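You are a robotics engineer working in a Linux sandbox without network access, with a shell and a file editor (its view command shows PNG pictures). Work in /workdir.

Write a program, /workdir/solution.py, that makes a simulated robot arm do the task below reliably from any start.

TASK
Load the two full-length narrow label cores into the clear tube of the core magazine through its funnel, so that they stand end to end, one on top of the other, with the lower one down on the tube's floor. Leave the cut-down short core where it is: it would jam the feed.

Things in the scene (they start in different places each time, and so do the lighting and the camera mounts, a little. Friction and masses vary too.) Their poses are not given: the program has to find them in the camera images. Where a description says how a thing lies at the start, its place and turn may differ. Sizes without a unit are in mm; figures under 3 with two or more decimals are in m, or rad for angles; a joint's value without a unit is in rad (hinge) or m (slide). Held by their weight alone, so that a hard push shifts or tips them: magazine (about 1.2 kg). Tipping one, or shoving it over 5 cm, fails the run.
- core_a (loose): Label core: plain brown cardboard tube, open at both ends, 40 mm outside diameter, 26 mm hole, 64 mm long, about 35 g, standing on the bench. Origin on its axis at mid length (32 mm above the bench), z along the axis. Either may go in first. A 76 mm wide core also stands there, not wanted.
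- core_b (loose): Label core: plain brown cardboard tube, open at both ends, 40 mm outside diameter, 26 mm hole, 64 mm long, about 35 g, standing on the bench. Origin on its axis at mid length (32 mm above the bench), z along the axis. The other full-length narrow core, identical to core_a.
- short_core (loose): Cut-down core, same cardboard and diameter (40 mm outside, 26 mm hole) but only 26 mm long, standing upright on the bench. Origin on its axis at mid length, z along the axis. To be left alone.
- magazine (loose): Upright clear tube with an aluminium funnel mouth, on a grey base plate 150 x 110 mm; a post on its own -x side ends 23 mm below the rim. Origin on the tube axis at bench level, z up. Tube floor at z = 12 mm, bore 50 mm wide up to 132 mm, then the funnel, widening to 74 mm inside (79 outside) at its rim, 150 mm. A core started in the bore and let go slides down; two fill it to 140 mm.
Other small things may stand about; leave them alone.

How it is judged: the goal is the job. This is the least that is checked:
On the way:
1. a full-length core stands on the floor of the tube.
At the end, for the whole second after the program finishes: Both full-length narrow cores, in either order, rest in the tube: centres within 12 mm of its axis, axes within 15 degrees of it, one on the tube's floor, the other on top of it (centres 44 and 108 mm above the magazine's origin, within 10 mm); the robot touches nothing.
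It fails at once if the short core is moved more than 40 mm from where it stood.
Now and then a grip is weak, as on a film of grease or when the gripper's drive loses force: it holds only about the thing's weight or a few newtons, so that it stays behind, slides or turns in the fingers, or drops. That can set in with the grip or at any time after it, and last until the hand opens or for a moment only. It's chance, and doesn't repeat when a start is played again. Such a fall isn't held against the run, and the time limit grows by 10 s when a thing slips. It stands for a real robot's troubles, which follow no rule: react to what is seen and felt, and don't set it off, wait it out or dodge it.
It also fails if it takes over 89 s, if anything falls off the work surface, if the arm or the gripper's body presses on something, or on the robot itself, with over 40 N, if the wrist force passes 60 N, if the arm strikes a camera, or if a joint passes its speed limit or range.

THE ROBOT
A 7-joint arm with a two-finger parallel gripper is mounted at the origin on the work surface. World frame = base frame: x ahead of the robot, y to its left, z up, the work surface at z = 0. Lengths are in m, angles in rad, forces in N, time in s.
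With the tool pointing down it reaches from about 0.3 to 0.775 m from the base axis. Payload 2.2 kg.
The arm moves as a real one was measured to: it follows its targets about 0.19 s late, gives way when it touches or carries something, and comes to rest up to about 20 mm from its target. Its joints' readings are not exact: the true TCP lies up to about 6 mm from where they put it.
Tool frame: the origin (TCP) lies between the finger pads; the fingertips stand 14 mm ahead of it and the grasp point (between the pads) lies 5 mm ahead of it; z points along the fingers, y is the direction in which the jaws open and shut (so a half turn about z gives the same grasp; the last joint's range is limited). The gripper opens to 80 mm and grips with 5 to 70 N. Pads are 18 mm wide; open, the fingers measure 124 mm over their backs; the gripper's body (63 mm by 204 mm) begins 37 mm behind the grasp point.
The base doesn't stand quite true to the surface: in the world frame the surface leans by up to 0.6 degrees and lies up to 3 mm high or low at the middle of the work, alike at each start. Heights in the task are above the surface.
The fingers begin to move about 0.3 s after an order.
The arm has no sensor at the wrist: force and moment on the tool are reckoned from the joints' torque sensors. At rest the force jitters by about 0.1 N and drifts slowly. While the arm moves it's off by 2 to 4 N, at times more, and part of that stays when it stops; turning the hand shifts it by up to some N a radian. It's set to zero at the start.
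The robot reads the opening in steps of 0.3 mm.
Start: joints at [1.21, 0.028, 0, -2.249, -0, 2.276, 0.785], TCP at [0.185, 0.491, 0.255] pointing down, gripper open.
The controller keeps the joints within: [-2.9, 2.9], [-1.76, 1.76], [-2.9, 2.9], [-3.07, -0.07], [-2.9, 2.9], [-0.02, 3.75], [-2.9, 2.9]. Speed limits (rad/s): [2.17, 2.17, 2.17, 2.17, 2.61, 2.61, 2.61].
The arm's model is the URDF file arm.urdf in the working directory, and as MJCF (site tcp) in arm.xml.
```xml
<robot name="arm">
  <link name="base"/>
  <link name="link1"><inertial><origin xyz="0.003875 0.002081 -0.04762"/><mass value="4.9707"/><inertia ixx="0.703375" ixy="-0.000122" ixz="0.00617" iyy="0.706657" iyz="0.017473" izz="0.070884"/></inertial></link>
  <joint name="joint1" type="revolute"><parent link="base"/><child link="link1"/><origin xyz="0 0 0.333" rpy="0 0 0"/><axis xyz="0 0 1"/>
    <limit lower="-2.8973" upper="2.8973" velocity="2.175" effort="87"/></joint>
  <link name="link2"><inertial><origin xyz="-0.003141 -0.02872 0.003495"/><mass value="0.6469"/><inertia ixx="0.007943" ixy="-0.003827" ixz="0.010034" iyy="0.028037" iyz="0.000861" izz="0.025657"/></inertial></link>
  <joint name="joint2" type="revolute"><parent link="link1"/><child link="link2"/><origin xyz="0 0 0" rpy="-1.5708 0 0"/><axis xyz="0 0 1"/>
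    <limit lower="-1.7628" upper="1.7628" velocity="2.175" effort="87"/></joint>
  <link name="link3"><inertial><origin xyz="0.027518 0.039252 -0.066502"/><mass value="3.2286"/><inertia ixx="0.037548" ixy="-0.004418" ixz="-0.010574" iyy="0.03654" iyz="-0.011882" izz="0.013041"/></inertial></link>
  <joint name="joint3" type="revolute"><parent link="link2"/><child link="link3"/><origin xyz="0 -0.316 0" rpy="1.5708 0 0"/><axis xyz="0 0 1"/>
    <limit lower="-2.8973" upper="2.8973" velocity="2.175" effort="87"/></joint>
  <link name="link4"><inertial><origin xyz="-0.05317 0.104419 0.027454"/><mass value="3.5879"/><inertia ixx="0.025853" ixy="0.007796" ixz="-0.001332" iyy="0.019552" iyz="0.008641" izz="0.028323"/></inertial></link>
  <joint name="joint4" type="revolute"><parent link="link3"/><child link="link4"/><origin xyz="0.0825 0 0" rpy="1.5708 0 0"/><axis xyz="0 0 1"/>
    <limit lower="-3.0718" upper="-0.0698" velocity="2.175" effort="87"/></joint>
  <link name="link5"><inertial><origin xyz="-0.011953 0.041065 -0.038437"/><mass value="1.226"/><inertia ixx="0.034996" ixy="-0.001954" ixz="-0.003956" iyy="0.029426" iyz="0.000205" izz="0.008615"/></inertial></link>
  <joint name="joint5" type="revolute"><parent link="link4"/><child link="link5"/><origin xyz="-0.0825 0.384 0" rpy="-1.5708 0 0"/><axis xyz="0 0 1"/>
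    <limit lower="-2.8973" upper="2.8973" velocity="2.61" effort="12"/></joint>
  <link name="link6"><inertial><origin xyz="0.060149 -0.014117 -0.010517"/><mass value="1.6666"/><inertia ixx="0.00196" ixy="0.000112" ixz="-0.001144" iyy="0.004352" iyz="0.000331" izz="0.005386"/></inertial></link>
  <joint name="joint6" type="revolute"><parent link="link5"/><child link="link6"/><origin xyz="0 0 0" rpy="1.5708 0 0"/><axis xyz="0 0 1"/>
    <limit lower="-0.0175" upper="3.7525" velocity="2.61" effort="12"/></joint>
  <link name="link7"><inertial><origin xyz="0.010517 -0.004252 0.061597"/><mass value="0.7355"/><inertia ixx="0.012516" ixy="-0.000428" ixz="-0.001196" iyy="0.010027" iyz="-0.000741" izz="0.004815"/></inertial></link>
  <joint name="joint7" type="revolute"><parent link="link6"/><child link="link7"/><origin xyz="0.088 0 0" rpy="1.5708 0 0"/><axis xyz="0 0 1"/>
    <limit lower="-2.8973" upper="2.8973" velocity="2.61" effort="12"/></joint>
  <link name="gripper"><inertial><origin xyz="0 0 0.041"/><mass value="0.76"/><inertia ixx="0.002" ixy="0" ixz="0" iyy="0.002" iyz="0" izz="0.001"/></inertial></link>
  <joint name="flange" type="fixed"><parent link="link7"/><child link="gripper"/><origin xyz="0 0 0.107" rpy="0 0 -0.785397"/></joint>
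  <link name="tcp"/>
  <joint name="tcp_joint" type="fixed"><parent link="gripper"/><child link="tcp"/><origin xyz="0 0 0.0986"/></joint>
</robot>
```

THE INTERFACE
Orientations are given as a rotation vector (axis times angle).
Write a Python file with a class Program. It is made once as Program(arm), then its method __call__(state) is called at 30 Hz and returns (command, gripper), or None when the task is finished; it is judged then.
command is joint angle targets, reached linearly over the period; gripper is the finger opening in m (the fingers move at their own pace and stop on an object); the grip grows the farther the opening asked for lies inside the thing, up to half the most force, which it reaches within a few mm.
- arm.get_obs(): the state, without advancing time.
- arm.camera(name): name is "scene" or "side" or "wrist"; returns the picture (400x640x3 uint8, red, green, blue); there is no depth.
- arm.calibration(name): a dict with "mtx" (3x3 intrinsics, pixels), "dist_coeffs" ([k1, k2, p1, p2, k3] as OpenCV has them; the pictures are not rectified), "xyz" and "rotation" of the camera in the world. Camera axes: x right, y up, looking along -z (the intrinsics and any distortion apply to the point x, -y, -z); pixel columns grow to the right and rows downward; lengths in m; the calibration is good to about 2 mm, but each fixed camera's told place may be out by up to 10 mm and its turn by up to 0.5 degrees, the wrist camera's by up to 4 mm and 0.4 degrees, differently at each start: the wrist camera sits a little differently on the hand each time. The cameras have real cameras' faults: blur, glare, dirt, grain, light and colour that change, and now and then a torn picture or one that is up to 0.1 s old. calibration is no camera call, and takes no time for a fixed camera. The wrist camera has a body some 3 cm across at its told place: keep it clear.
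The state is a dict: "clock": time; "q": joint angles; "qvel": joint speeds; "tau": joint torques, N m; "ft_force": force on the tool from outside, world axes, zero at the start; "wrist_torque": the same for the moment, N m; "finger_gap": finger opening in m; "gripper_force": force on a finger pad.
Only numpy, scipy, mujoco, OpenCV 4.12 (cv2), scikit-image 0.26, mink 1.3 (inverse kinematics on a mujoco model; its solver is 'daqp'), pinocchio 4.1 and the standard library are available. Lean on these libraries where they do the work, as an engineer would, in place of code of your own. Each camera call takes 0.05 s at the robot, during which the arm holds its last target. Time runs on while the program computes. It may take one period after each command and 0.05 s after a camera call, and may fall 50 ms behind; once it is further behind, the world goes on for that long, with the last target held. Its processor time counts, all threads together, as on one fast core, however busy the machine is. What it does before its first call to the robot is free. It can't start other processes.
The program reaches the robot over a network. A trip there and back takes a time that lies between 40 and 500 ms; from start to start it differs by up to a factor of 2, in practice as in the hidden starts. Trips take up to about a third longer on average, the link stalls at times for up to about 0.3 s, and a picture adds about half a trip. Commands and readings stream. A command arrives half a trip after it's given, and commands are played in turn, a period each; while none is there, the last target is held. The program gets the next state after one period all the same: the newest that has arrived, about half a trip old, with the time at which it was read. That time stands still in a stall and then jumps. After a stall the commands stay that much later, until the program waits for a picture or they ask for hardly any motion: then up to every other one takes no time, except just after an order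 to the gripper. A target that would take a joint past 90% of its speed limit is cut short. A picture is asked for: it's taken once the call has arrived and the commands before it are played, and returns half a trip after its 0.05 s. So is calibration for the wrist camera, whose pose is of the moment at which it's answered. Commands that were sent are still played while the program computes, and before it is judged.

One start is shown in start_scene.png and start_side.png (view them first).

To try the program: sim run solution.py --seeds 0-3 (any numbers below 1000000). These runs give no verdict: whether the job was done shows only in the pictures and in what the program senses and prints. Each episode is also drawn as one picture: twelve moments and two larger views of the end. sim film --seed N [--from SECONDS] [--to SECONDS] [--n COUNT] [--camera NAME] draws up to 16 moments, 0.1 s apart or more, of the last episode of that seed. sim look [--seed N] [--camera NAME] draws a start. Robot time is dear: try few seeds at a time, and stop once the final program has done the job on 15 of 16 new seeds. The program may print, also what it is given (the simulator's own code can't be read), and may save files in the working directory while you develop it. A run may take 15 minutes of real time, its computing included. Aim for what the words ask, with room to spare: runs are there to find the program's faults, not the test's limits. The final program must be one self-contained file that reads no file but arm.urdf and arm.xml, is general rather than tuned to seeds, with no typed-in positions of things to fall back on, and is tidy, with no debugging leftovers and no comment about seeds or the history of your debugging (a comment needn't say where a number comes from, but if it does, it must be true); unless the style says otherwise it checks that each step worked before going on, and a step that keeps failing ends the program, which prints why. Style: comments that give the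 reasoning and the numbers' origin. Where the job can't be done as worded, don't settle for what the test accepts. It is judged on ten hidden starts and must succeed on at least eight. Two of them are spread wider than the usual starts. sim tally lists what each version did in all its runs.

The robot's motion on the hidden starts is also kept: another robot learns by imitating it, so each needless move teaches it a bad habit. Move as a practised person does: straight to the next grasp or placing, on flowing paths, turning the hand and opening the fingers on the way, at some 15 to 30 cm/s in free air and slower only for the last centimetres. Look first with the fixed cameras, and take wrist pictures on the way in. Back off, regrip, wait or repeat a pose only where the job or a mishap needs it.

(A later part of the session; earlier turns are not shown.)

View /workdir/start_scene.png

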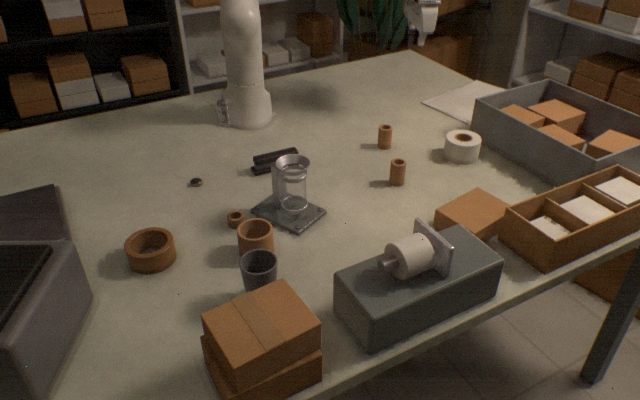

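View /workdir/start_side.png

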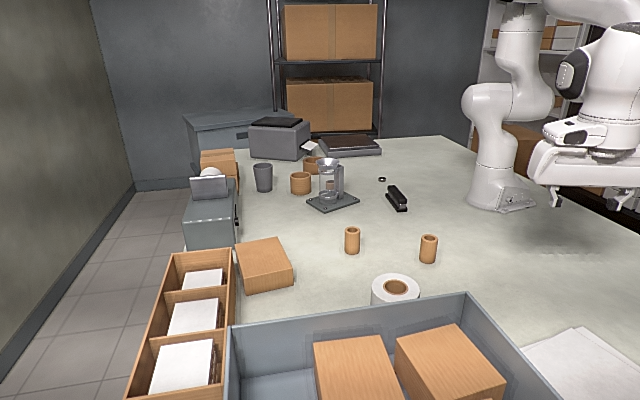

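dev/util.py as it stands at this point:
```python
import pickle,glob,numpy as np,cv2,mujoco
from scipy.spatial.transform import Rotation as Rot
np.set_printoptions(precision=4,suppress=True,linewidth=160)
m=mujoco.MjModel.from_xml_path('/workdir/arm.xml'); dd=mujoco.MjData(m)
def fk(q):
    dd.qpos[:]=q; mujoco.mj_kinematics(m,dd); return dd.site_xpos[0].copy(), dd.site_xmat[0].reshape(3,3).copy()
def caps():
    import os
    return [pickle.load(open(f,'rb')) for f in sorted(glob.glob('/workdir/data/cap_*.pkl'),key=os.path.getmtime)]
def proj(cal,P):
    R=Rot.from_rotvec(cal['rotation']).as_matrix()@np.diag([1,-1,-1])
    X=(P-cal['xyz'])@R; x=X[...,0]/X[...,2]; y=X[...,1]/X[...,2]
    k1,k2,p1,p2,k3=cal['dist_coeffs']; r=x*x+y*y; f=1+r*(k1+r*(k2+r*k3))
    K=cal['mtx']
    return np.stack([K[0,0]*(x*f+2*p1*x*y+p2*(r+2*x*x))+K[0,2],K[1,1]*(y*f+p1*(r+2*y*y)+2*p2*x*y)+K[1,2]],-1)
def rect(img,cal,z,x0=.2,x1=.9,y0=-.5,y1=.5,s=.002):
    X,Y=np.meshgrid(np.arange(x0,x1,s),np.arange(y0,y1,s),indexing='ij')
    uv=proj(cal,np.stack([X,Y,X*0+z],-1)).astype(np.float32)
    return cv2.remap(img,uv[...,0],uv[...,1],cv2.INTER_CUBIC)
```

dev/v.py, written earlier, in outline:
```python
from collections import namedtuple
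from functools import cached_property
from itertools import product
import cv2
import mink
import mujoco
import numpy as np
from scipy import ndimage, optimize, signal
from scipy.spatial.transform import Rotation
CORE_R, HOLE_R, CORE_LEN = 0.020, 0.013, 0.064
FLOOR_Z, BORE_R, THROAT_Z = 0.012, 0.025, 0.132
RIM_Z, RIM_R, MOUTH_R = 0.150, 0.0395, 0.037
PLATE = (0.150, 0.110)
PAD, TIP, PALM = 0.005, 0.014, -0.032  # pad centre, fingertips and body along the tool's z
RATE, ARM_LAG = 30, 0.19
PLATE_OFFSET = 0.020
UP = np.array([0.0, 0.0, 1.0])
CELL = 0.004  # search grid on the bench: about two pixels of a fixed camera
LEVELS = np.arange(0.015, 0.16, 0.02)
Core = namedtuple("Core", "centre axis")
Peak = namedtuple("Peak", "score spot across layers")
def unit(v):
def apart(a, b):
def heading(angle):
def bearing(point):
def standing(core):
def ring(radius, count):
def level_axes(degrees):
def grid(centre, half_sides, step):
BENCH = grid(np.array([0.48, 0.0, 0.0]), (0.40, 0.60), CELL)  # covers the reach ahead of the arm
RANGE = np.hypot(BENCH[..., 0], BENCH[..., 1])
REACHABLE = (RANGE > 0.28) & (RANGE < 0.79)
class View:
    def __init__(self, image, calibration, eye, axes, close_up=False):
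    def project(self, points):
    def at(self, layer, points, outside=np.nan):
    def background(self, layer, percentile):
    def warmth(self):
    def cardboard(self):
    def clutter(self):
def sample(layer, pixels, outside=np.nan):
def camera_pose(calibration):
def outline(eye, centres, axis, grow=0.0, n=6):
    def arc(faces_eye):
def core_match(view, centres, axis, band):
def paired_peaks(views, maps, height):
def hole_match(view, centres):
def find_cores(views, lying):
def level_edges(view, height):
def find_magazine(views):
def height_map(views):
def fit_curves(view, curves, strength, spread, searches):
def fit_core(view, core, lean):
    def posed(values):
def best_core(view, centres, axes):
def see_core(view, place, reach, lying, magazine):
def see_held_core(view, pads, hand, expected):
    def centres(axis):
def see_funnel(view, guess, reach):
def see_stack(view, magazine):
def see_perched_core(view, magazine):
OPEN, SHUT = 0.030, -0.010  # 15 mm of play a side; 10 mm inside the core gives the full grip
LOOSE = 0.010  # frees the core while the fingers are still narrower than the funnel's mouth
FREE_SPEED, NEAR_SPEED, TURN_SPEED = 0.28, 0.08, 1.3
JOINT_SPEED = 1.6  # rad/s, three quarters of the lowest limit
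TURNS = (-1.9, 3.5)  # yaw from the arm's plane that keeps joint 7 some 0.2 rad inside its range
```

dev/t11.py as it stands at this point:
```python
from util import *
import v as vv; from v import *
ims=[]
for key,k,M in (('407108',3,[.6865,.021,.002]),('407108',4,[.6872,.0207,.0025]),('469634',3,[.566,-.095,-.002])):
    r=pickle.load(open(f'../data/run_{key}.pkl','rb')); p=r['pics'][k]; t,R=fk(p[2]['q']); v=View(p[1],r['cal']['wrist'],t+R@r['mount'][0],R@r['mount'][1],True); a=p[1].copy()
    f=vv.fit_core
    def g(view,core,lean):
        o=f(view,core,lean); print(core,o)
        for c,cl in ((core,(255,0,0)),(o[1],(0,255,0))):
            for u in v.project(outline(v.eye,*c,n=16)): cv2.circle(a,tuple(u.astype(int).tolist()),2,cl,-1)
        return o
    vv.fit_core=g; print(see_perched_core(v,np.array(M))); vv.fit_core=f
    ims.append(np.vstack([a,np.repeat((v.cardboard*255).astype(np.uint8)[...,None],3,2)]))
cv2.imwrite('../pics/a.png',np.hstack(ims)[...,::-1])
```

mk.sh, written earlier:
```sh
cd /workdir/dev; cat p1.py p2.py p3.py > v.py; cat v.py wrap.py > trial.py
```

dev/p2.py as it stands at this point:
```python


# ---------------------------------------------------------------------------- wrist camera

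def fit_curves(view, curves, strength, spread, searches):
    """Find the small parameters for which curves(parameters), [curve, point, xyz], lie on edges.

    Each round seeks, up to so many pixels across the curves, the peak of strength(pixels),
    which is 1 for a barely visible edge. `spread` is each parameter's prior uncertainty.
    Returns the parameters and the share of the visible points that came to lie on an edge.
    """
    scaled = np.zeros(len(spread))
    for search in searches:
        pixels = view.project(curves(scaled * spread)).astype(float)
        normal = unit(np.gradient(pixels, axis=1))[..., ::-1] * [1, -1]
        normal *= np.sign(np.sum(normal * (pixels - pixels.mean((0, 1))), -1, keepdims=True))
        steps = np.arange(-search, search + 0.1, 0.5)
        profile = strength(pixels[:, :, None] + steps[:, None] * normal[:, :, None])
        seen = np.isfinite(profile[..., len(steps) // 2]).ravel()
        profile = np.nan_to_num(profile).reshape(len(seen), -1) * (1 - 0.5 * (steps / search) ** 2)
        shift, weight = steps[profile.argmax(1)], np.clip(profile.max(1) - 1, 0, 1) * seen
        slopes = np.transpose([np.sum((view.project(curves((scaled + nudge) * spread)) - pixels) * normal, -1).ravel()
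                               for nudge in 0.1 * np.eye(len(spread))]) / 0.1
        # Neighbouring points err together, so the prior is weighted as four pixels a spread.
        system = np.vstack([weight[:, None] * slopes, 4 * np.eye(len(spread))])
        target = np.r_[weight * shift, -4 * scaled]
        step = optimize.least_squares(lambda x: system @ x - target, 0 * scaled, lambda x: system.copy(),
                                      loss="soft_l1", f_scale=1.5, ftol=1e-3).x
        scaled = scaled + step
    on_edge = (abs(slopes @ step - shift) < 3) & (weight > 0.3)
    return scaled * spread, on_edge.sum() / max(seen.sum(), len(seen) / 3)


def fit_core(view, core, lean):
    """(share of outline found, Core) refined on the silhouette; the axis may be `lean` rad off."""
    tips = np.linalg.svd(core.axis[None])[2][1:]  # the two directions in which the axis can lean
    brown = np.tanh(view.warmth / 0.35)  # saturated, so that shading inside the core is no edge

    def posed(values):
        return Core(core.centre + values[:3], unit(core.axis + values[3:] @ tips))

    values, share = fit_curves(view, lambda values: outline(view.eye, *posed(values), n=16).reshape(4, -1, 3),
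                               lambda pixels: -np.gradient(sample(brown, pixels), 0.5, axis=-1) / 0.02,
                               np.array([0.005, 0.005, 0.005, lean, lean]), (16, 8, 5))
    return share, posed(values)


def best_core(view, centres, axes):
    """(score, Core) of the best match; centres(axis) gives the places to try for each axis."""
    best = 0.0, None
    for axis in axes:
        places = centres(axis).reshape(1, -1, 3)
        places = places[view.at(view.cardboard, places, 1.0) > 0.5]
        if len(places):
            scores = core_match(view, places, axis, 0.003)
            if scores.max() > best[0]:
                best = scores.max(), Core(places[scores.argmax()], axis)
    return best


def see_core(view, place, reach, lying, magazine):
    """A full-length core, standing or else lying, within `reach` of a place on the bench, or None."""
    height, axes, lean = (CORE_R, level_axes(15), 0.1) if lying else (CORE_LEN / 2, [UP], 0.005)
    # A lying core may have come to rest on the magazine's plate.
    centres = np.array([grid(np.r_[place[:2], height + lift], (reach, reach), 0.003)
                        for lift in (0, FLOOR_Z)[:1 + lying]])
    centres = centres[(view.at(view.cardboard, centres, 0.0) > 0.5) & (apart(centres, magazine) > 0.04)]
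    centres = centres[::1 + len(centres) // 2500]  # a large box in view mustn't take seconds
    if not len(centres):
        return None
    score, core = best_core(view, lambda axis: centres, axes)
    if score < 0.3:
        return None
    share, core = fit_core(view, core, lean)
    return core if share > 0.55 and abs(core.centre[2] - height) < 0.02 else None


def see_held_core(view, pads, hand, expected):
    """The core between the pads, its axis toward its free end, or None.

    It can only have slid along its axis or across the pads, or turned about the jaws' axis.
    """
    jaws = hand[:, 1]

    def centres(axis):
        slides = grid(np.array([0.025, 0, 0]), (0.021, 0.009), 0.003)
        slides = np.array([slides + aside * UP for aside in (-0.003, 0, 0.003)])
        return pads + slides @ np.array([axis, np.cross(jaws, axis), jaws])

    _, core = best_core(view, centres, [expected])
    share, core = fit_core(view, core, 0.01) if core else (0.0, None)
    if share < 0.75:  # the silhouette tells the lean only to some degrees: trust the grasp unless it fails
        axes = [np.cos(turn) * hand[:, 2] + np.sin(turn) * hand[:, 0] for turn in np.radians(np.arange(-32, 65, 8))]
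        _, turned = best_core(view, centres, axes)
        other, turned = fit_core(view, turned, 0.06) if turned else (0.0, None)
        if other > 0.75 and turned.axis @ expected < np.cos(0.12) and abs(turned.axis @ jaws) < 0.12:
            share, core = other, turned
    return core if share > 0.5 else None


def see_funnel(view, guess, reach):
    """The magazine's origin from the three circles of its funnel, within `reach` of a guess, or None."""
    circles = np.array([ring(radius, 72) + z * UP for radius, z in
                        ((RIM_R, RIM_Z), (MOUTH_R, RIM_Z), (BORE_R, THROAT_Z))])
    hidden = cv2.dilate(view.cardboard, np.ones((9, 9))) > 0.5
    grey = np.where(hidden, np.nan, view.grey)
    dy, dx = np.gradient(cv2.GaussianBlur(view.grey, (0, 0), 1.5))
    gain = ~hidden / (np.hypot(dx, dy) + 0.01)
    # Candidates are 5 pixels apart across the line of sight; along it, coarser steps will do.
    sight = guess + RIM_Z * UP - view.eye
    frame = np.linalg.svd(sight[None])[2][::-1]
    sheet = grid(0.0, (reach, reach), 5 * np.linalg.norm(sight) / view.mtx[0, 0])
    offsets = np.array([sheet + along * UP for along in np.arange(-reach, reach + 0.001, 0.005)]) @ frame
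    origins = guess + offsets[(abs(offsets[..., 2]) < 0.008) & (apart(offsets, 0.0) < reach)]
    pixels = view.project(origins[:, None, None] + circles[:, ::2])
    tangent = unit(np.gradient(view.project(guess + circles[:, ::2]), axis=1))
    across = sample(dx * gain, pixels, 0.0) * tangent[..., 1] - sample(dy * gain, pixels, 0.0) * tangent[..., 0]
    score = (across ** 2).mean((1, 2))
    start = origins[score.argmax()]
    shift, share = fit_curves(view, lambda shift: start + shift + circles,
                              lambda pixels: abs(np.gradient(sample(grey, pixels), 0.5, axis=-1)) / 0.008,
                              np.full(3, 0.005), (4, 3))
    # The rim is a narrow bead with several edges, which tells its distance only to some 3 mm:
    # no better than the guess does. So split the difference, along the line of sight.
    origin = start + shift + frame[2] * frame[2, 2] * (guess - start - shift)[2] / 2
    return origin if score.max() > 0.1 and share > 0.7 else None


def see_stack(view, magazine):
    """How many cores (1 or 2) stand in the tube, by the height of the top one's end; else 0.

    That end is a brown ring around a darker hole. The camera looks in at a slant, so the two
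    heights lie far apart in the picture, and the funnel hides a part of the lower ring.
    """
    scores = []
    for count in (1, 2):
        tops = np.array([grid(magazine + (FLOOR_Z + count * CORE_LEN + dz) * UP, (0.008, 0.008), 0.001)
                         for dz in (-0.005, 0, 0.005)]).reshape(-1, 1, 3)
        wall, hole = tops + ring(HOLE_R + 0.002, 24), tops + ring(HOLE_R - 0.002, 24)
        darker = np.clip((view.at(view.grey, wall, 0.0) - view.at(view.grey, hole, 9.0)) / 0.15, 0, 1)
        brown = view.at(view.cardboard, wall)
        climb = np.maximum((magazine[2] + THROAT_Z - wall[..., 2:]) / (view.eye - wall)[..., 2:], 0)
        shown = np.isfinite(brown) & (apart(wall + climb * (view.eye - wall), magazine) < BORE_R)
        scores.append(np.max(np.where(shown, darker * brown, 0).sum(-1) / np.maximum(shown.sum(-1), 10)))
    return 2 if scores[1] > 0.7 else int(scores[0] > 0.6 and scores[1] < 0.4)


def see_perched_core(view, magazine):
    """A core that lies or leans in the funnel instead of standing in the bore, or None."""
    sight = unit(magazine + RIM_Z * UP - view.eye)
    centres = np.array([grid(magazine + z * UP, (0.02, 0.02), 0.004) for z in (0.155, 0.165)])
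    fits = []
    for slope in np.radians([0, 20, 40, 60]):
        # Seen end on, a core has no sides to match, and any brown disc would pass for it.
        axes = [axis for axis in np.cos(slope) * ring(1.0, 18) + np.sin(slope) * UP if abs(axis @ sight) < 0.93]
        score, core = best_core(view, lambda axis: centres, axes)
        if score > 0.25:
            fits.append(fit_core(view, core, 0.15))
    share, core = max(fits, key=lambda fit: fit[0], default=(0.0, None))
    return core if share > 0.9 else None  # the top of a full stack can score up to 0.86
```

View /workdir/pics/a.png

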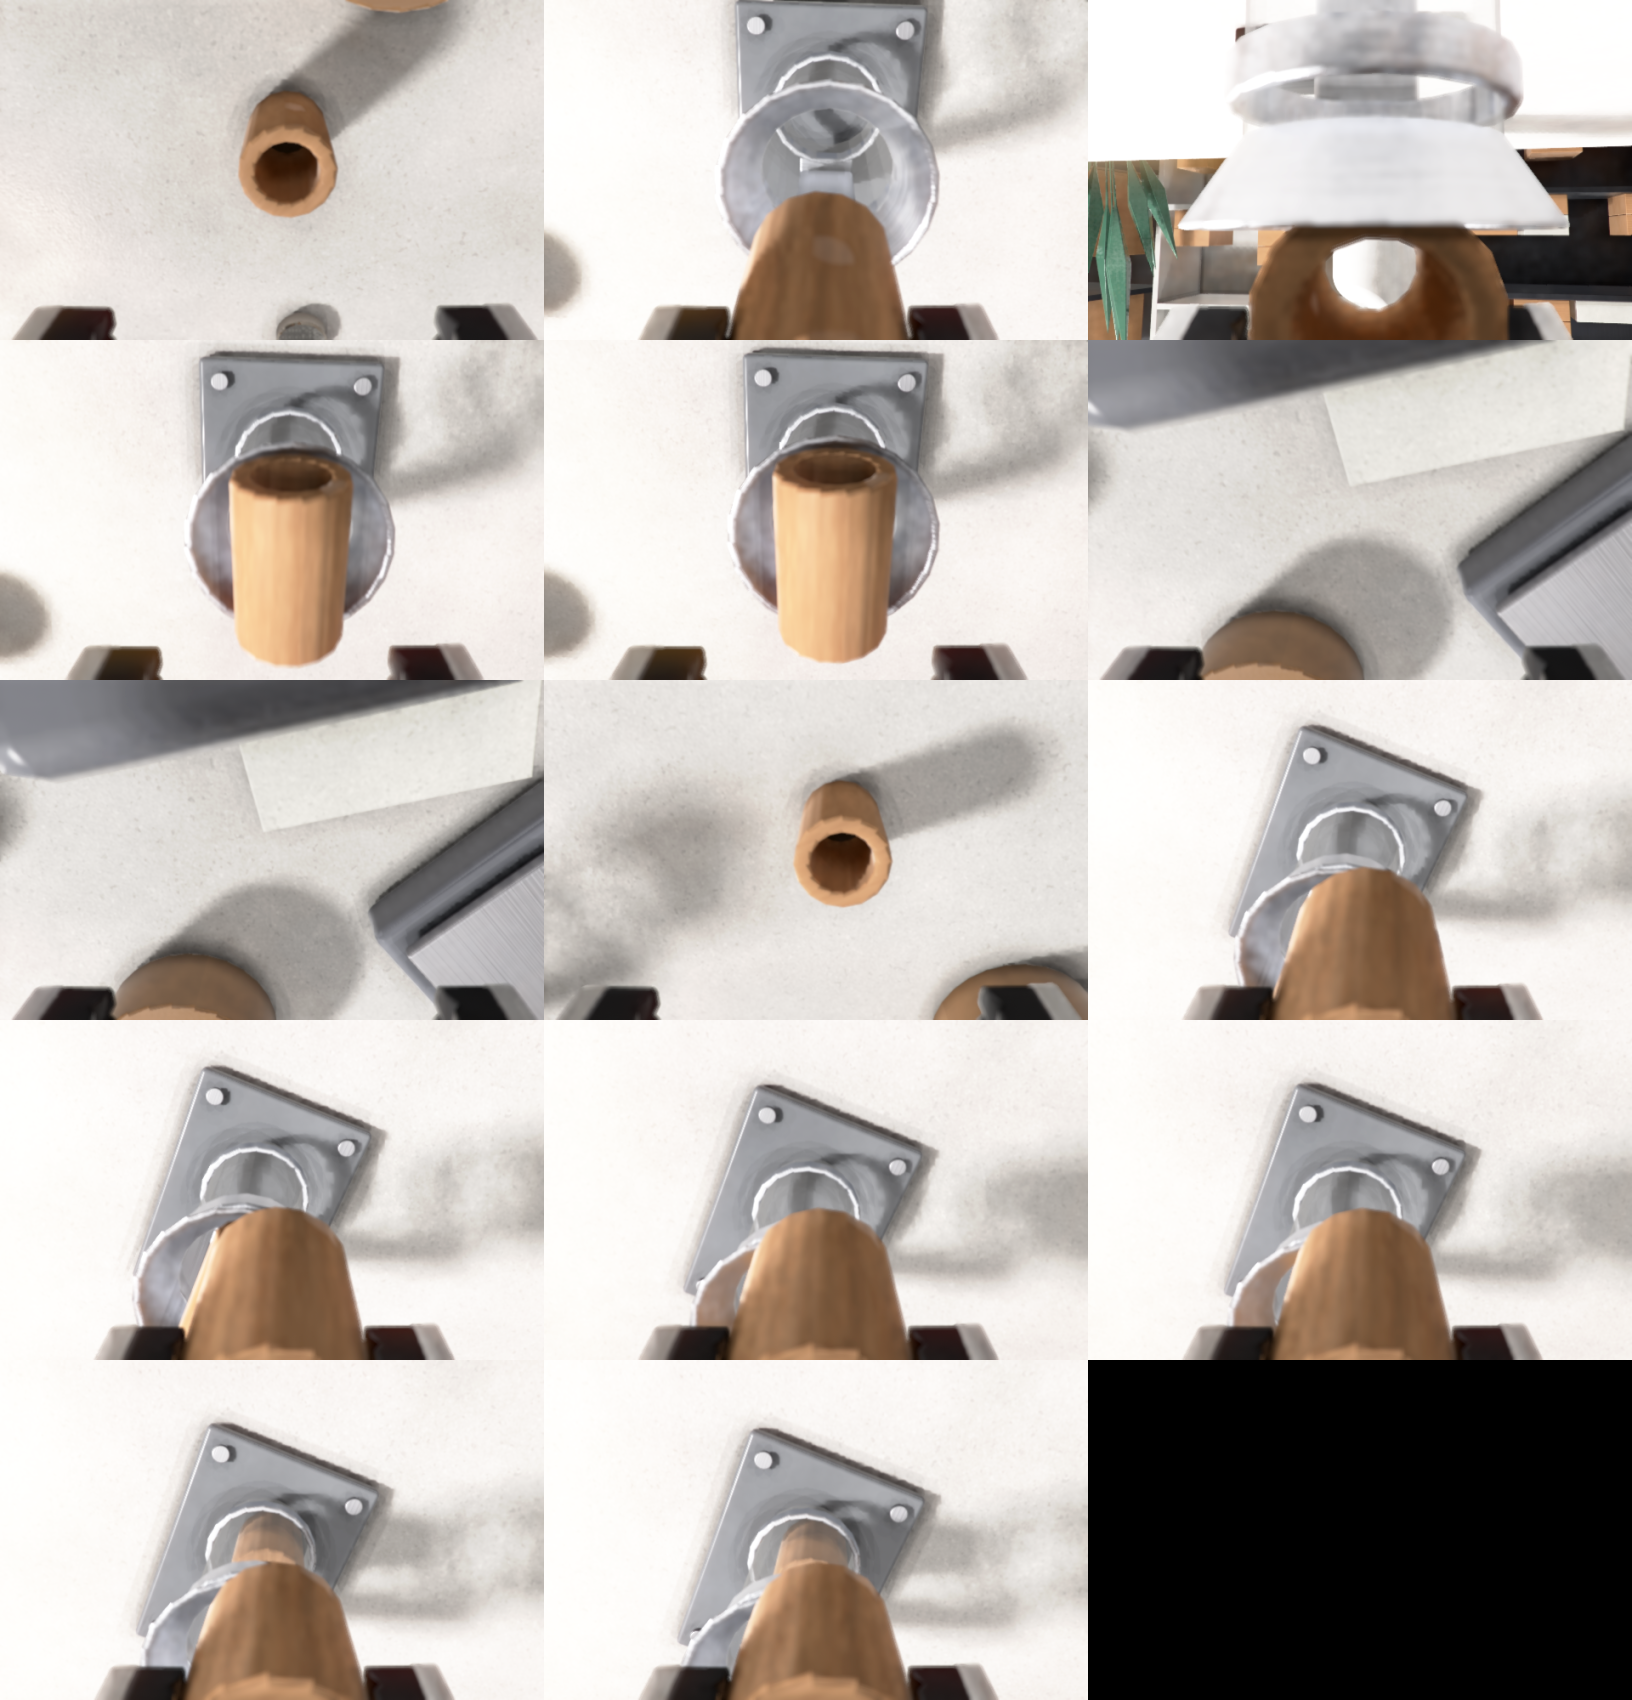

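```bash
cd /workdir/dev; rm -rf pics; cp ../data/run_469634.pkl ../data/perch_flat.pkl; cat > t13.py <<'E'
from util import *
import v as vv; from v import *
import glob,time
from multiprocessing import Pool
def job(f):
    r=pickle.load(open(f,'rb')); out=[]
    if 'mount' not in r: return out
    V=[View(p[1],r['cal'][p[0]],*camera_pose(r['cal'][p[0]])) for p in r['pics'][:2]]
    M0=find_magazine(V)[0][1]*[1,1,0]
    f0=vv.fit_curves; last=[0]
    def g(*a):
        o=f0(*a); last[0]=o[1]; return o[0],1.0
    vv.fit_curves=g; rg=np.random.default_rng(0)
    for k,p in enumerate(r['pics']):
        if p[0]!='wrist': continue
        t,R=fk(p[2]['q'])
        if apart(t,M0)>.06 or t[2]<.19: continue
        v=View(p[1],r['cal']['wrist'],t+R@r['mount'][0],R@r['mount'][1],True)
        M=see_funnel(v,M0,0.02); s=last[0]
        if M is None: out.append((f[-10:],k,'none')); continue
        M2=see_funnel(v,M,0.06)
        fs=[]
        for a in np.arange(8)*np.pi/4:
            X=see_funnel(v,M+.04*heading(a),0.025)
            if X is not None and apart(X,M)>.008: fs.append(round(float(last[0]),2))
        out.append((f[-10:],k,'tilt %.1f'%R[2,2],'true %.2f'%s,'off %.0f'%(1e3*apart(M,M0)),'wide',None if M2 is None else round(1e3*apart(M,M2)),'false',max(fs,default=0)))
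    vv.fit_curves=f0
    return out
with Pool(4) as P:
    for o in P.map(job,sorted(glob.glob('../data/run_*.pkl'))):
        for l in o: print(*l)
E
python t13.py
```

```text
093214.pkl 3 tilt -1.0 true 0.98 off 10 wide 1 false 0.61
093214.pkl 9 tilt -0.4 true 0.74 off 7 wide 0 false 0.75
093214.pkl 10 tilt -0.4 true 0.79 off 6 wide 0 false 0.8
093214.pkl 11 tilt -1.0 true 0.91 off 5 wide 2 false 0.77
104340.pkl 3 tilt -1.0 true 0.92 off 11 wide 0 false 0.68
104340.pkl 6 tilt -1.0 true 0.92 off 14 wide 1 false 0.66
104340.pkl 8 tilt -1.0 true 0.81 off 12 wide 2 false 0.7
123531.pkl 3 tilt -1.0 true 0.99 off 3 wide 1 false 0.83
123531.pkl 10 tilt -0.7 true 0.80 off 9 wide 0 false 0.71
123531.pkl 11 tilt -1.0 true 1.00 off 4 wide 0 false 0.71
162412.pkl 3 tilt -1.0 true 0.99 off 3 wide 0 false 0.65
162412.pkl 6 tilt -1.0 true 1.00 off 3 wide 1 false 0.56
162412.pkl 7 tilt -1.0 true 0.98 off 3 wide 2 false 0.68
223854.pkl 3 tilt -1.0 true 0.99 off 7 wide 0 false 0.63
223854.pkl 6 tilt -1.0 true 1.00 off 10 wide 1 false 0.59
223854.pkl 7 tilt -1.0 true 1.00 off 12 wide 2 false 0.77
224957.pkl 3 tilt -1.0 true 0.97 off 12 wide 0 false 0.76
224957.pkl 7 tilt -1.0 true 0.99 off 12 wide 1 false 0.72
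224957.pkl 8 tilt -1.0 true 0.99 off 11 wide 0 false 0.75
301897.pkl 3 tilt -1.0 true 1.00 off 14 wide 0 false 0.62
301897.pkl 4 tilt -1.0 true 1.00 off 14 wide 0 false 0.62
301897.pkl 8 tilt -1.0 true 0.92 off 14 wide 0 false 0.61
301897.pkl 11 tilt -1.0 true 0.96 off 10 wide 0 false 0.6
301897.pkl 12 tilt -1.0 true 0.97 off 11 wide 0 false 0.68
391648.pkl 3 tilt -1.0 true 0.97 off 1 wide 0 false 0.8
391648.pkl 6 tilt -1.0 true 0.97 off 2 wide 0 false 0.68
391648.pkl 7 tilt -1.0 true 0.96 off 3 wide 1 false 0.72
407108.pkl 3 tilt -1.0 true 0.99 off 6 wide 0 false 0.63
407108.pkl 5 tilt -1.0 true 1.00 off 5 wide 0 false 0.57
407108.pkl 7 tilt -1.0 true 0.98 off 6 wide 0 false 0.62
407108.pkl 8 tilt -1.0 true 0.97 off 7 wide 0 false 0.67
417631.pkl 6 tilt -0.5 true 0.94 off 2 wide 1 false 0.76
417631.pkl 8 tilt -1.0 true 0.99 off 1 wide 1 false 0.55
417631.pkl 10 tilt -1.0 true 0.99 off 1 wide 0 false 0.59
417631.pkl 11 tilt -1.0 true 1.00 off 0 wide 1 false 0.72
447648.pkl 3 tilt -1.0 true 0.97 off 14 wide 1 false 0.65
447648.pkl 6 tilt -1.0 true 0.99 off 16 wide 0 false 0.61
447648.pkl 7 tilt -1.0 true 0.99 off 17 wide 1 false 0.75
469634.pkl 3 tilt -1.0 true 0.96 off 2 wide 0 false 0.62
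469634.pkl 5 tilt -1.0 true 0.96 off 3 wide 30 false 0.72
469634.pkl 6 tilt -1.0 true 0.99 off 2 wide 29 false 0.73
469634.pkl 12 tilt -1.0 true 0.70 off 21 wide 20 false 0.69
469634.pkl 13 tilt -1.0 true 0.65 off 21 wide 21 false 0.72
469634.pkl 14 none
469634.pkl 15 none
469634.pkl 16 tilt -1.0 true 0.53 off 3 wide 45 false 0.63
469634.pkl 17 tilt -1.0 true 0.47 off 4 wide 49 false 0.61
502347.pkl 6 tilt -1.0 true 0.99 off 16 wide 0 false 0.75
502347.pkl 9 tilt -0.5 true 0.72 off 9 wide 0 false 0.59
502347.pkl 10 tilt -0.5 true 0.89 off 11 wide 4 false 0.69
502347.pkl 11 tilt -0.5 true 0.95 off 15 wide 0 false 0.75
502347.pkl 12 tilt -0.5 true 0.93 off 15 wide 0 false 0.73
502347.pkl 13 tilt -0.5 true 0.93 off 15 wide 1 false 0.7
502347.pkl 14 tilt -1.0 true 0.99 off 14 wide 0 false 0.77
527147.pkl 3 tilt -1.0 true 1.00 off 10 wide 0 false 0.74
527147.pkl 6 tilt -1.0 true 0.99 off 9 wide 1 false 0.59
527147.pkl 7 tilt -1.0 true 0.84 off 8 wide 1 false 0.78
581673.pkl 3 tilt -1.0 true 0.99 off 7 wide 0 false 0.64
581673.pkl 5 tilt -1.0 true 0.99 off 16 wide 1 false 0.63
581673.pkl 7 tilt -1.0 true 0.99 off 18 wide 0 false 0.72
581673.pkl 8 tilt -1.0 true 0.60 off 19 wide 16 false 0.99
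591423.pkl 3 tilt -1.0 true 0.98 off 4 wide 1 false 0.71
591423.pkl 5 tilt -1.0 true 1.00 off 2 wide 0 false 0.58
591423.pkl 6 tilt -1.0 true 0.96 off 4 wide 1 false 0.6
591423.pkl 12 tilt -1.0 true 1.00 off 2 wide 0 false 0.64
591423.pkl 14 tilt -1.0 true 0.98 off 3 wide 1 false 0.79
595948.pkl 3 tilt -1.0 true 0.99 off 3 wide 0 false 0.7
595948.pkl 4 tilt -1.0 true 1.00 off 3 wide 0 false 0.7
595948.pkl 9 tilt -0.7 true 0.86 off 4 wide 1 false 0.69
595948.pkl 11 tilt -1.0 true 1.00 off 4 wide 1 false 0.66
595948.pkl 13 tilt -1.0 true 1.00 off 3 wide 0 false 0.76
595948.pkl 14 tilt -1.0 true 0.99 off 3 wide 0 false 0.83
609726.pkl 3 tilt -1.0 true 0.97 off 5 wide 0 false 0.71
609726.pkl 6 tilt -1.0 true 0.99 off 8 wide 1 false 0.65
609726.pkl 7 tilt -1.0 true 0.99 off 7 wide 0 false 0.76
620097.pkl 6 tilt -0.5 true 0.95 off 8 wide 42 false 0.73
620097.pkl 8 tilt -1.0 true 0.99 off 10 wide 1 false 0.62
620097.pkl 10 tilt -1.0 true 0.99 off 8 wide 0 false 0.61
620097.pkl 11 tilt -1.0 true 0.99 off 9 wide 0 false 0.58
620097.pkl 12 tilt -1.0 true 1.00 off 10 wide 0 false 0.76
656844.pkl 4 tilt -1.0 true 0.99 off 10 wide 0 false 0.73
656844.pkl 7 tilt -1.0 true 0.99 off 9 wide 0 false 0.72
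656844.pkl 8 tilt -1.0 true 1.00 off 10 wide 0 false 0.85
814076.pkl 4 tilt -1.0 true 0.99 off 2 wide 0 false 0.61
814076.pkl 5 tilt -1.0 true 1.00 off 2 wide 0 false 0.68
814076.pkl 7 tilt -1.0 true 1.00 off 1 wide 0 false 0.67
814076.pkl 8 tilt -1.0 true 1.00 off 1 wide 1 false 0.75
844229.pkl 3 tilt -1.0 true 0.99 off 15 wide 1 false 0.77
844229.pkl 5 tilt -1.0 true 0.93 off 14 wide 1 false 0.73
844229.pkl 7 tilt -1.0 true 0.96 off 17 wide 2 false 0.7
844229.pkl 8 tilt -1.0 true 0.99 off 17 wide 1 false 0.78
863287.pkl 3 tilt -1.0 true 1.00 off 7 wide 0 false 0.72
863287.pkl 6 tilt -1.0 true 0.98 off 8 wide 1 false 0.65
863287.pkl 7 tilt -1.0 true 0.98 off 8 wide 1 false 0.76
937048.pkl 3 tilt -1.0 true 0.99 off 5 wide 0 false 0.71
937048.pkl 6 tilt -1.0 true 0.98 off 3 wide 1 false 0.67
937048.pkl 7 tilt -1.0 true 1.00 off 2 wide 1 false 0.79
957010.pkl 3 tilt -1.0 true 0.99 off 3 wide 0 false 0.76
957010.pkl 5 tilt -1.0 true 0.99 off 4 wide 1 false 0.68
957010.pkl 7 tilt -1.0 true 0.97 off 4 wide 2 false 0.67
957010.pkl 8 tilt -1.0 true 0.99 off 4 wide 1 false 0.78
```

```bash
cd /workdir/dev; python - <<'E'
s=open('p2.py').read()
i=s.index('    start = origins[score.argmax()]'); j=s.index('def see_stack')
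s=s[:i]+'''    fits = []
    while len(fits) < 3 and score.max() > 0.1:
        start = origins[score.argmax()]
        score *= apart(origins, start) > 0.012
        shift, share = fit_curves(view, lambda shift: start + shift + circles,
                                  lambda pixels: abs(np.gradient(sample(grey, pixels), 0.5, axis=-1)) / 0.008,
                                  np.full(3, 0.005), (4, 3))
        # The tube's other rings give false fits that find up to 0.85 of the circles, true ones
        # mostly over 0.9. So the farther a fit lies from the guess, the better it has to be.
        fits.append((share - 6 * min(apart(start + shift, guess), 0.03), start + shift))
        if share > 0.9:
            break
    merit, origin = max(fits, key=lambda fit: fit[0], default=(0.0, guess))
    # The rim is a narrow bead with several edges, which tells its distance only to some 3 mm:
    # no better than the guess does. So split the difference, along the line of sight.
    return origin + frame[2] * frame[2, 2] * (guess - origin)[2] / 2 if merit > 0.7 else None


'''+s[j:]
open('p2.py','w').write(s)
E
sh mk.sh; cat > t14.py <<'E'
from util import *
import v as vv; from v import *
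import glob,time
from multiprocessing import Pool
def job(f):
    r=pickle.load(open(f,'rb')); out=[]
    if 'mount' not in r: return out
    V=[View(p[1],r['cal'][p[0]],*camera_pose(r['cal'][p[0]])) for p in r['pics'][:2]]
    M0=find_magazine(V)[0][1]*[1,1,0]
    for k,p in enumerate(r['pics']):
        if p[0]!='wrist': continue
        t,R=fk(p[2]['q'])
        if apart(t,M0)>.06 or t[2]<.19: continue
        v=View(p[1],r['cal']['wrist'],t+R@r['mount'][0],R@r['mount'][1],True)
        M=see_funnel(v,M0,0.04)
        if M is None: out.append((f[-10:],k,'none','%.1f'%R[2,2])); continue
        fs=[see_funnel(v,M+.04*heading(a),0.025) for a in np.arange(8)*np.pi/4]
        nf=sum(X is not None and apart(X,M)>.008 for X in fs)
        ws=[see_funnel(v,M+.025*heading(a),0.06) for a in np.arange(4)*np.pi/2]
        out.append((f[-10:],k,'%.1f'%R[2,2],'off %.0f'%(1e3*apart(M,M0)),'false',nf,'wide',[None if X is None else round(1e3*apart(X,M)) for X in ws]))
    return out
with Pool(4) as P:
    for o in P.map(job,sorted(glob.glob('../data/run_*.pkl'))):
        for l in o:
            if l[2]=='none' or l[5] or any(x is None or x>4 for x in l[7]) or '469634' in l[0]: print(*l)
E
python t14.py; sed -i "s/^for key,k,M in .*/for key,k,M in (('407108',5,[.6865,.021,.002]),('469634',5,[.566,-.096,-.002]),('469634',6,[.566,-.096,-.002])):/" t11.py; python t11.py
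```

```text
093214.pkl 9 -0.4 off 7 false 0 wide [None, None, None, None]
093214.pkl 10 -0.4 off 6 false 1 wide [None, 2, 1, None]
123531.pkl 3 -1.0 off 3 false 1 wide [1, 1, 1, 1]
123531.pkl 10 -0.7 off 5 false 0 wide [None, None, None, None]
162412.pkl 6 -1.0 off 3 false 0 wide [1, None, 0, 1]
162412.pkl 7 -1.0 off 3 false 1 wide [0, 0, 1, 0]
447648.pkl 7 -1.0 off 18 false 1 wide [0, 2, 1, 2]
469634.pkl 3 -1.0 off 2 false 0 wide [0, 0, 0, 0]
469634.pkl 5 -1.0 off 3 false 0 wide [1, 0, 0, 1]
469634.pkl 6 -1.0 off 2 false 0 wide [0, 0, None, 0]
469634.pkl 12 none -1.0
469634.pkl 13 none -1.0
469634.pkl 14 none -1.0
469634.pkl 15 none -1.0
469634.pkl 16 none -1.0
469634.pkl 17 none -1.0
502347.pkl 9 none -0.5
502347.pkl 12 -0.5 off 15 false 0 wide [2, 1, 6, 4]
581673.pkl 8 -1.0 off 26 false 2 wide [1, 2, 1, 1]
591423.pkl 3 -1.0 off 3 false 0 wide [0, 0, None, 0]
595948.pkl 9 -0.7 off 4 false 0 wide [None, 0, 1, 1]
609726.pkl 7 -1.0 off 7 false 1 wide [1, 0, 1, 0]
620097.pkl 6 -0.5 off 8 false 0 wide [2, 6, None, 1]
656844.pkl 8 -1.0 off 11 false 2 wide [1, 1, 1, 1]
814076.pkl 8 -1.0 off 1 false 1 wide [1, 0, 1, 0]
863287.pkl 7 -1.0 off 8 false 1 wide [2, 1, 2, 1]
937048.pkl 7 -1.0 off 2 false 1 wide [1, 1, 1, 1]
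957010.pkl 8 -1.0 off 4 false 1 wide [0, 1, 0, 1]
None
Core(centre=array([ 0.566, -0.096,  0.163]), axis=array([-0.9397,  0.342 ,  0.    ])) (np.float64(1.0), Core(centre=array([ 0.5638, -0.0956,  0.1627]), axis=array([-0.9617,  0.1668, -0.2177])))
Core(centre=array([ 0.566, -0.096,  0.163]), axis=array([-0.883 ,  0.3214,  0.342 ])) (np.float64(0.65625), Core(centre=array([ 0.5644, -0.0954,  0.1643]), axis=array([-0.8253,  0.2249,  0.518 ])))
Core(centre=array([ 0.566, -0.096,  0.163]), axis=array([-0.7198,  0.262 ,  0.6428])) (np.float64(0.609375), Core(centre=array([ 0.565 , -0.0953,  0.1668]), axis=array([-0.7338,  0.2324,  0.6384])))
Core(centre=array([ 0.57 , -0.096,  0.163]), axis=array([-0.4698,  0.171 ,  0.866 ])) (np.float64(0.625), Core(centre=array([ 0.5672, -0.0964,  0.1626]), axis=array([-0.3729,  0.2154,  0.9025])))
Core(centre=array([ 0.5638, -0.0956,  0.1627]), axis=array([-0.9617,  0.1668, -0.2177]))
Core(centre=array([ 0.566, -0.096,  0.153]), axis=array([-0.9397,  0.342 ,  0.    ])) (np.float64(0.9375), Core(centre=array([ 0.5656, -0.0959,  0.1622]), axis=array([-0.9665,  0.1686, -0.1937])))
Core(centre=array([ 0.566, -0.096,  0.153]), axis=array([-0.883 ,  0.3214,  0.342 ])) (np.float64(0.671875), Core(centre=array([ 0.566 , -0.0957,  0.1629]), axis=array([-0.8499,  0.2262,  0.476 ])))
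Core(centre=array([ 0.566, -0.096,  0.163]), axis=array([-0.7198,  0.262 ,  0.6428])) (np.float64(0.59375), Core(centre=array([ 0.5669, -0.0955,  0.1668]), axis=array([-0.7287,  0.2356,  0.643 ])))
Core(centre=array([ 0.566, -0.096,  0.153]), axis=array([-0.4698,  0.171 ,  0.866 ])) (np.float64(0.609375), Core(centre=array([ 0.5681, -0.0965,  0.1619]), axis=array([-0.4383,  0.2257,  0.87  ])))
Core(centre=array([ 0.5656, -0.0959,  0.1622]), axis=array([-0.9665,  0.1686, -0.1937]))
```

```bash
cd /workdir/dev; tail -11 perch.py > perch_tail.py; cat trial.py perch_tail.py > perch.py; cd ..; sim run dev/perch.py --seeds 24 2>&1 | cut -c1-260 | tail -140
```

```text
seed 24: ran (44.45 s, 1.35 s of it while the program computed)
  peaks (forces smoothed over 0.04 s; joint_speed as a share of its limit): {'wrist_N': 4.39, 'joint_speed': 0.58}
  printed:
    find_magazine [(1.64, [0.565, -0.098, 0.075]), (1.19, [0.514, -0.092, 0.075]), (0.67, [0.524, 0.484, 0.075])]
    find_cores [(1.71, [0.386, -0.341, 0.032]), (1.61, [0.593, -0.373, 0.032]), (0.33, [0.43, -0.416, 0.032])]
    t=0.0 choose [ 0.386 -0.341  0.059 -0.722  0.   ]
       best 1.00   fit_core 1.00 [ 0.385 -0.343  0.031] [0. 0. 1.]
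    t=5.5 choose [ 0.385 -0.343  0.058 -0.729  0.   ]
    t=7.4 choose [ 0.564 -0.098  0.174 -0.172 -0.002]
       best 0.46   fit_core 1.00 [ 0.56  -0.093  0.213] [-0.01 -0.   -1.  ]
       rim share 0.96   see_funnel [ 0.5658 -0.0961 -0.0011]
    perch 13.7333
       see_stack 0
       rim share 0.71   rim share 0.69   rim share 0.57   see_funnel None
       see_stack 0
       best 0.52   fit_core 0.98 [ 0.564 -0.095  0.163] [-0.96  0.16 -0.22]
       best 0.58   fit_core 0.53 [ 0.564 -0.095  0.16 ] [-0.89  0.1   0.44]
       best 0.73   fit_core 0.62 [ 0.565 -0.095  0.167] [-0.74  0.23  0.63]
       best 0.74   fit_core 0.62 [ 0.567 -0.096  0.163] [-0.37  0.21  0.9 ]
    t=17.6 choose [ 0.585 -0.099  0.173  2.974  0.576]
    t=22.8 choose [ 0.563 -0.092  0.175  2.174 -0.762]
       best 0.33   fit_core 0.90 [ 0.559 -0.092  0.187] [-0.01  0.01 -1.  ]
       rim share 0.70   rim share 0.60   rim share 0.49   see_funnel None
       best 0.33   fit_core 0.90 [ 0.564 -0.093  0.194] [ 0.    0.01 -1.  ]
       rim share 0.82   rim share 0.62   rim share 0.55   see_funnel [ 0.5586 -0.1007 -0.0062]
       see_stack 0
       rim share 0.96   see_funnel [ 0.556  -0.0964 -0.0047]
       see_stack 1
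    t=32.4 choose [ 0.593 -0.373  0.059  2.885  0.   ]
       best 1.00   fit_core 1.00 [ 0.584 -0.383  0.033] [0.   0.01 1.  ]
    t=34.7 choose [ 0.584 -0.382  0.06   2.867  0.   ]
    t=36.7 choose [ 0.552 -0.097  0.169  3.275  0.014]
       best 0.36   fit_core 1.00 [ 0.554 -0.096  0.209] [-0.01 -0.01 -1.  ]
       rim share 0.98   see_funnel [ 0.5582 -0.1014 -0.0039]
       rim share 0.99   see_funnel [ 0.5574 -0.1013 -0.0041]
       see_stack 2
    key 469634
seed 24 drawn, picture: /workdir/pics/film_66_24.png
1 run
```

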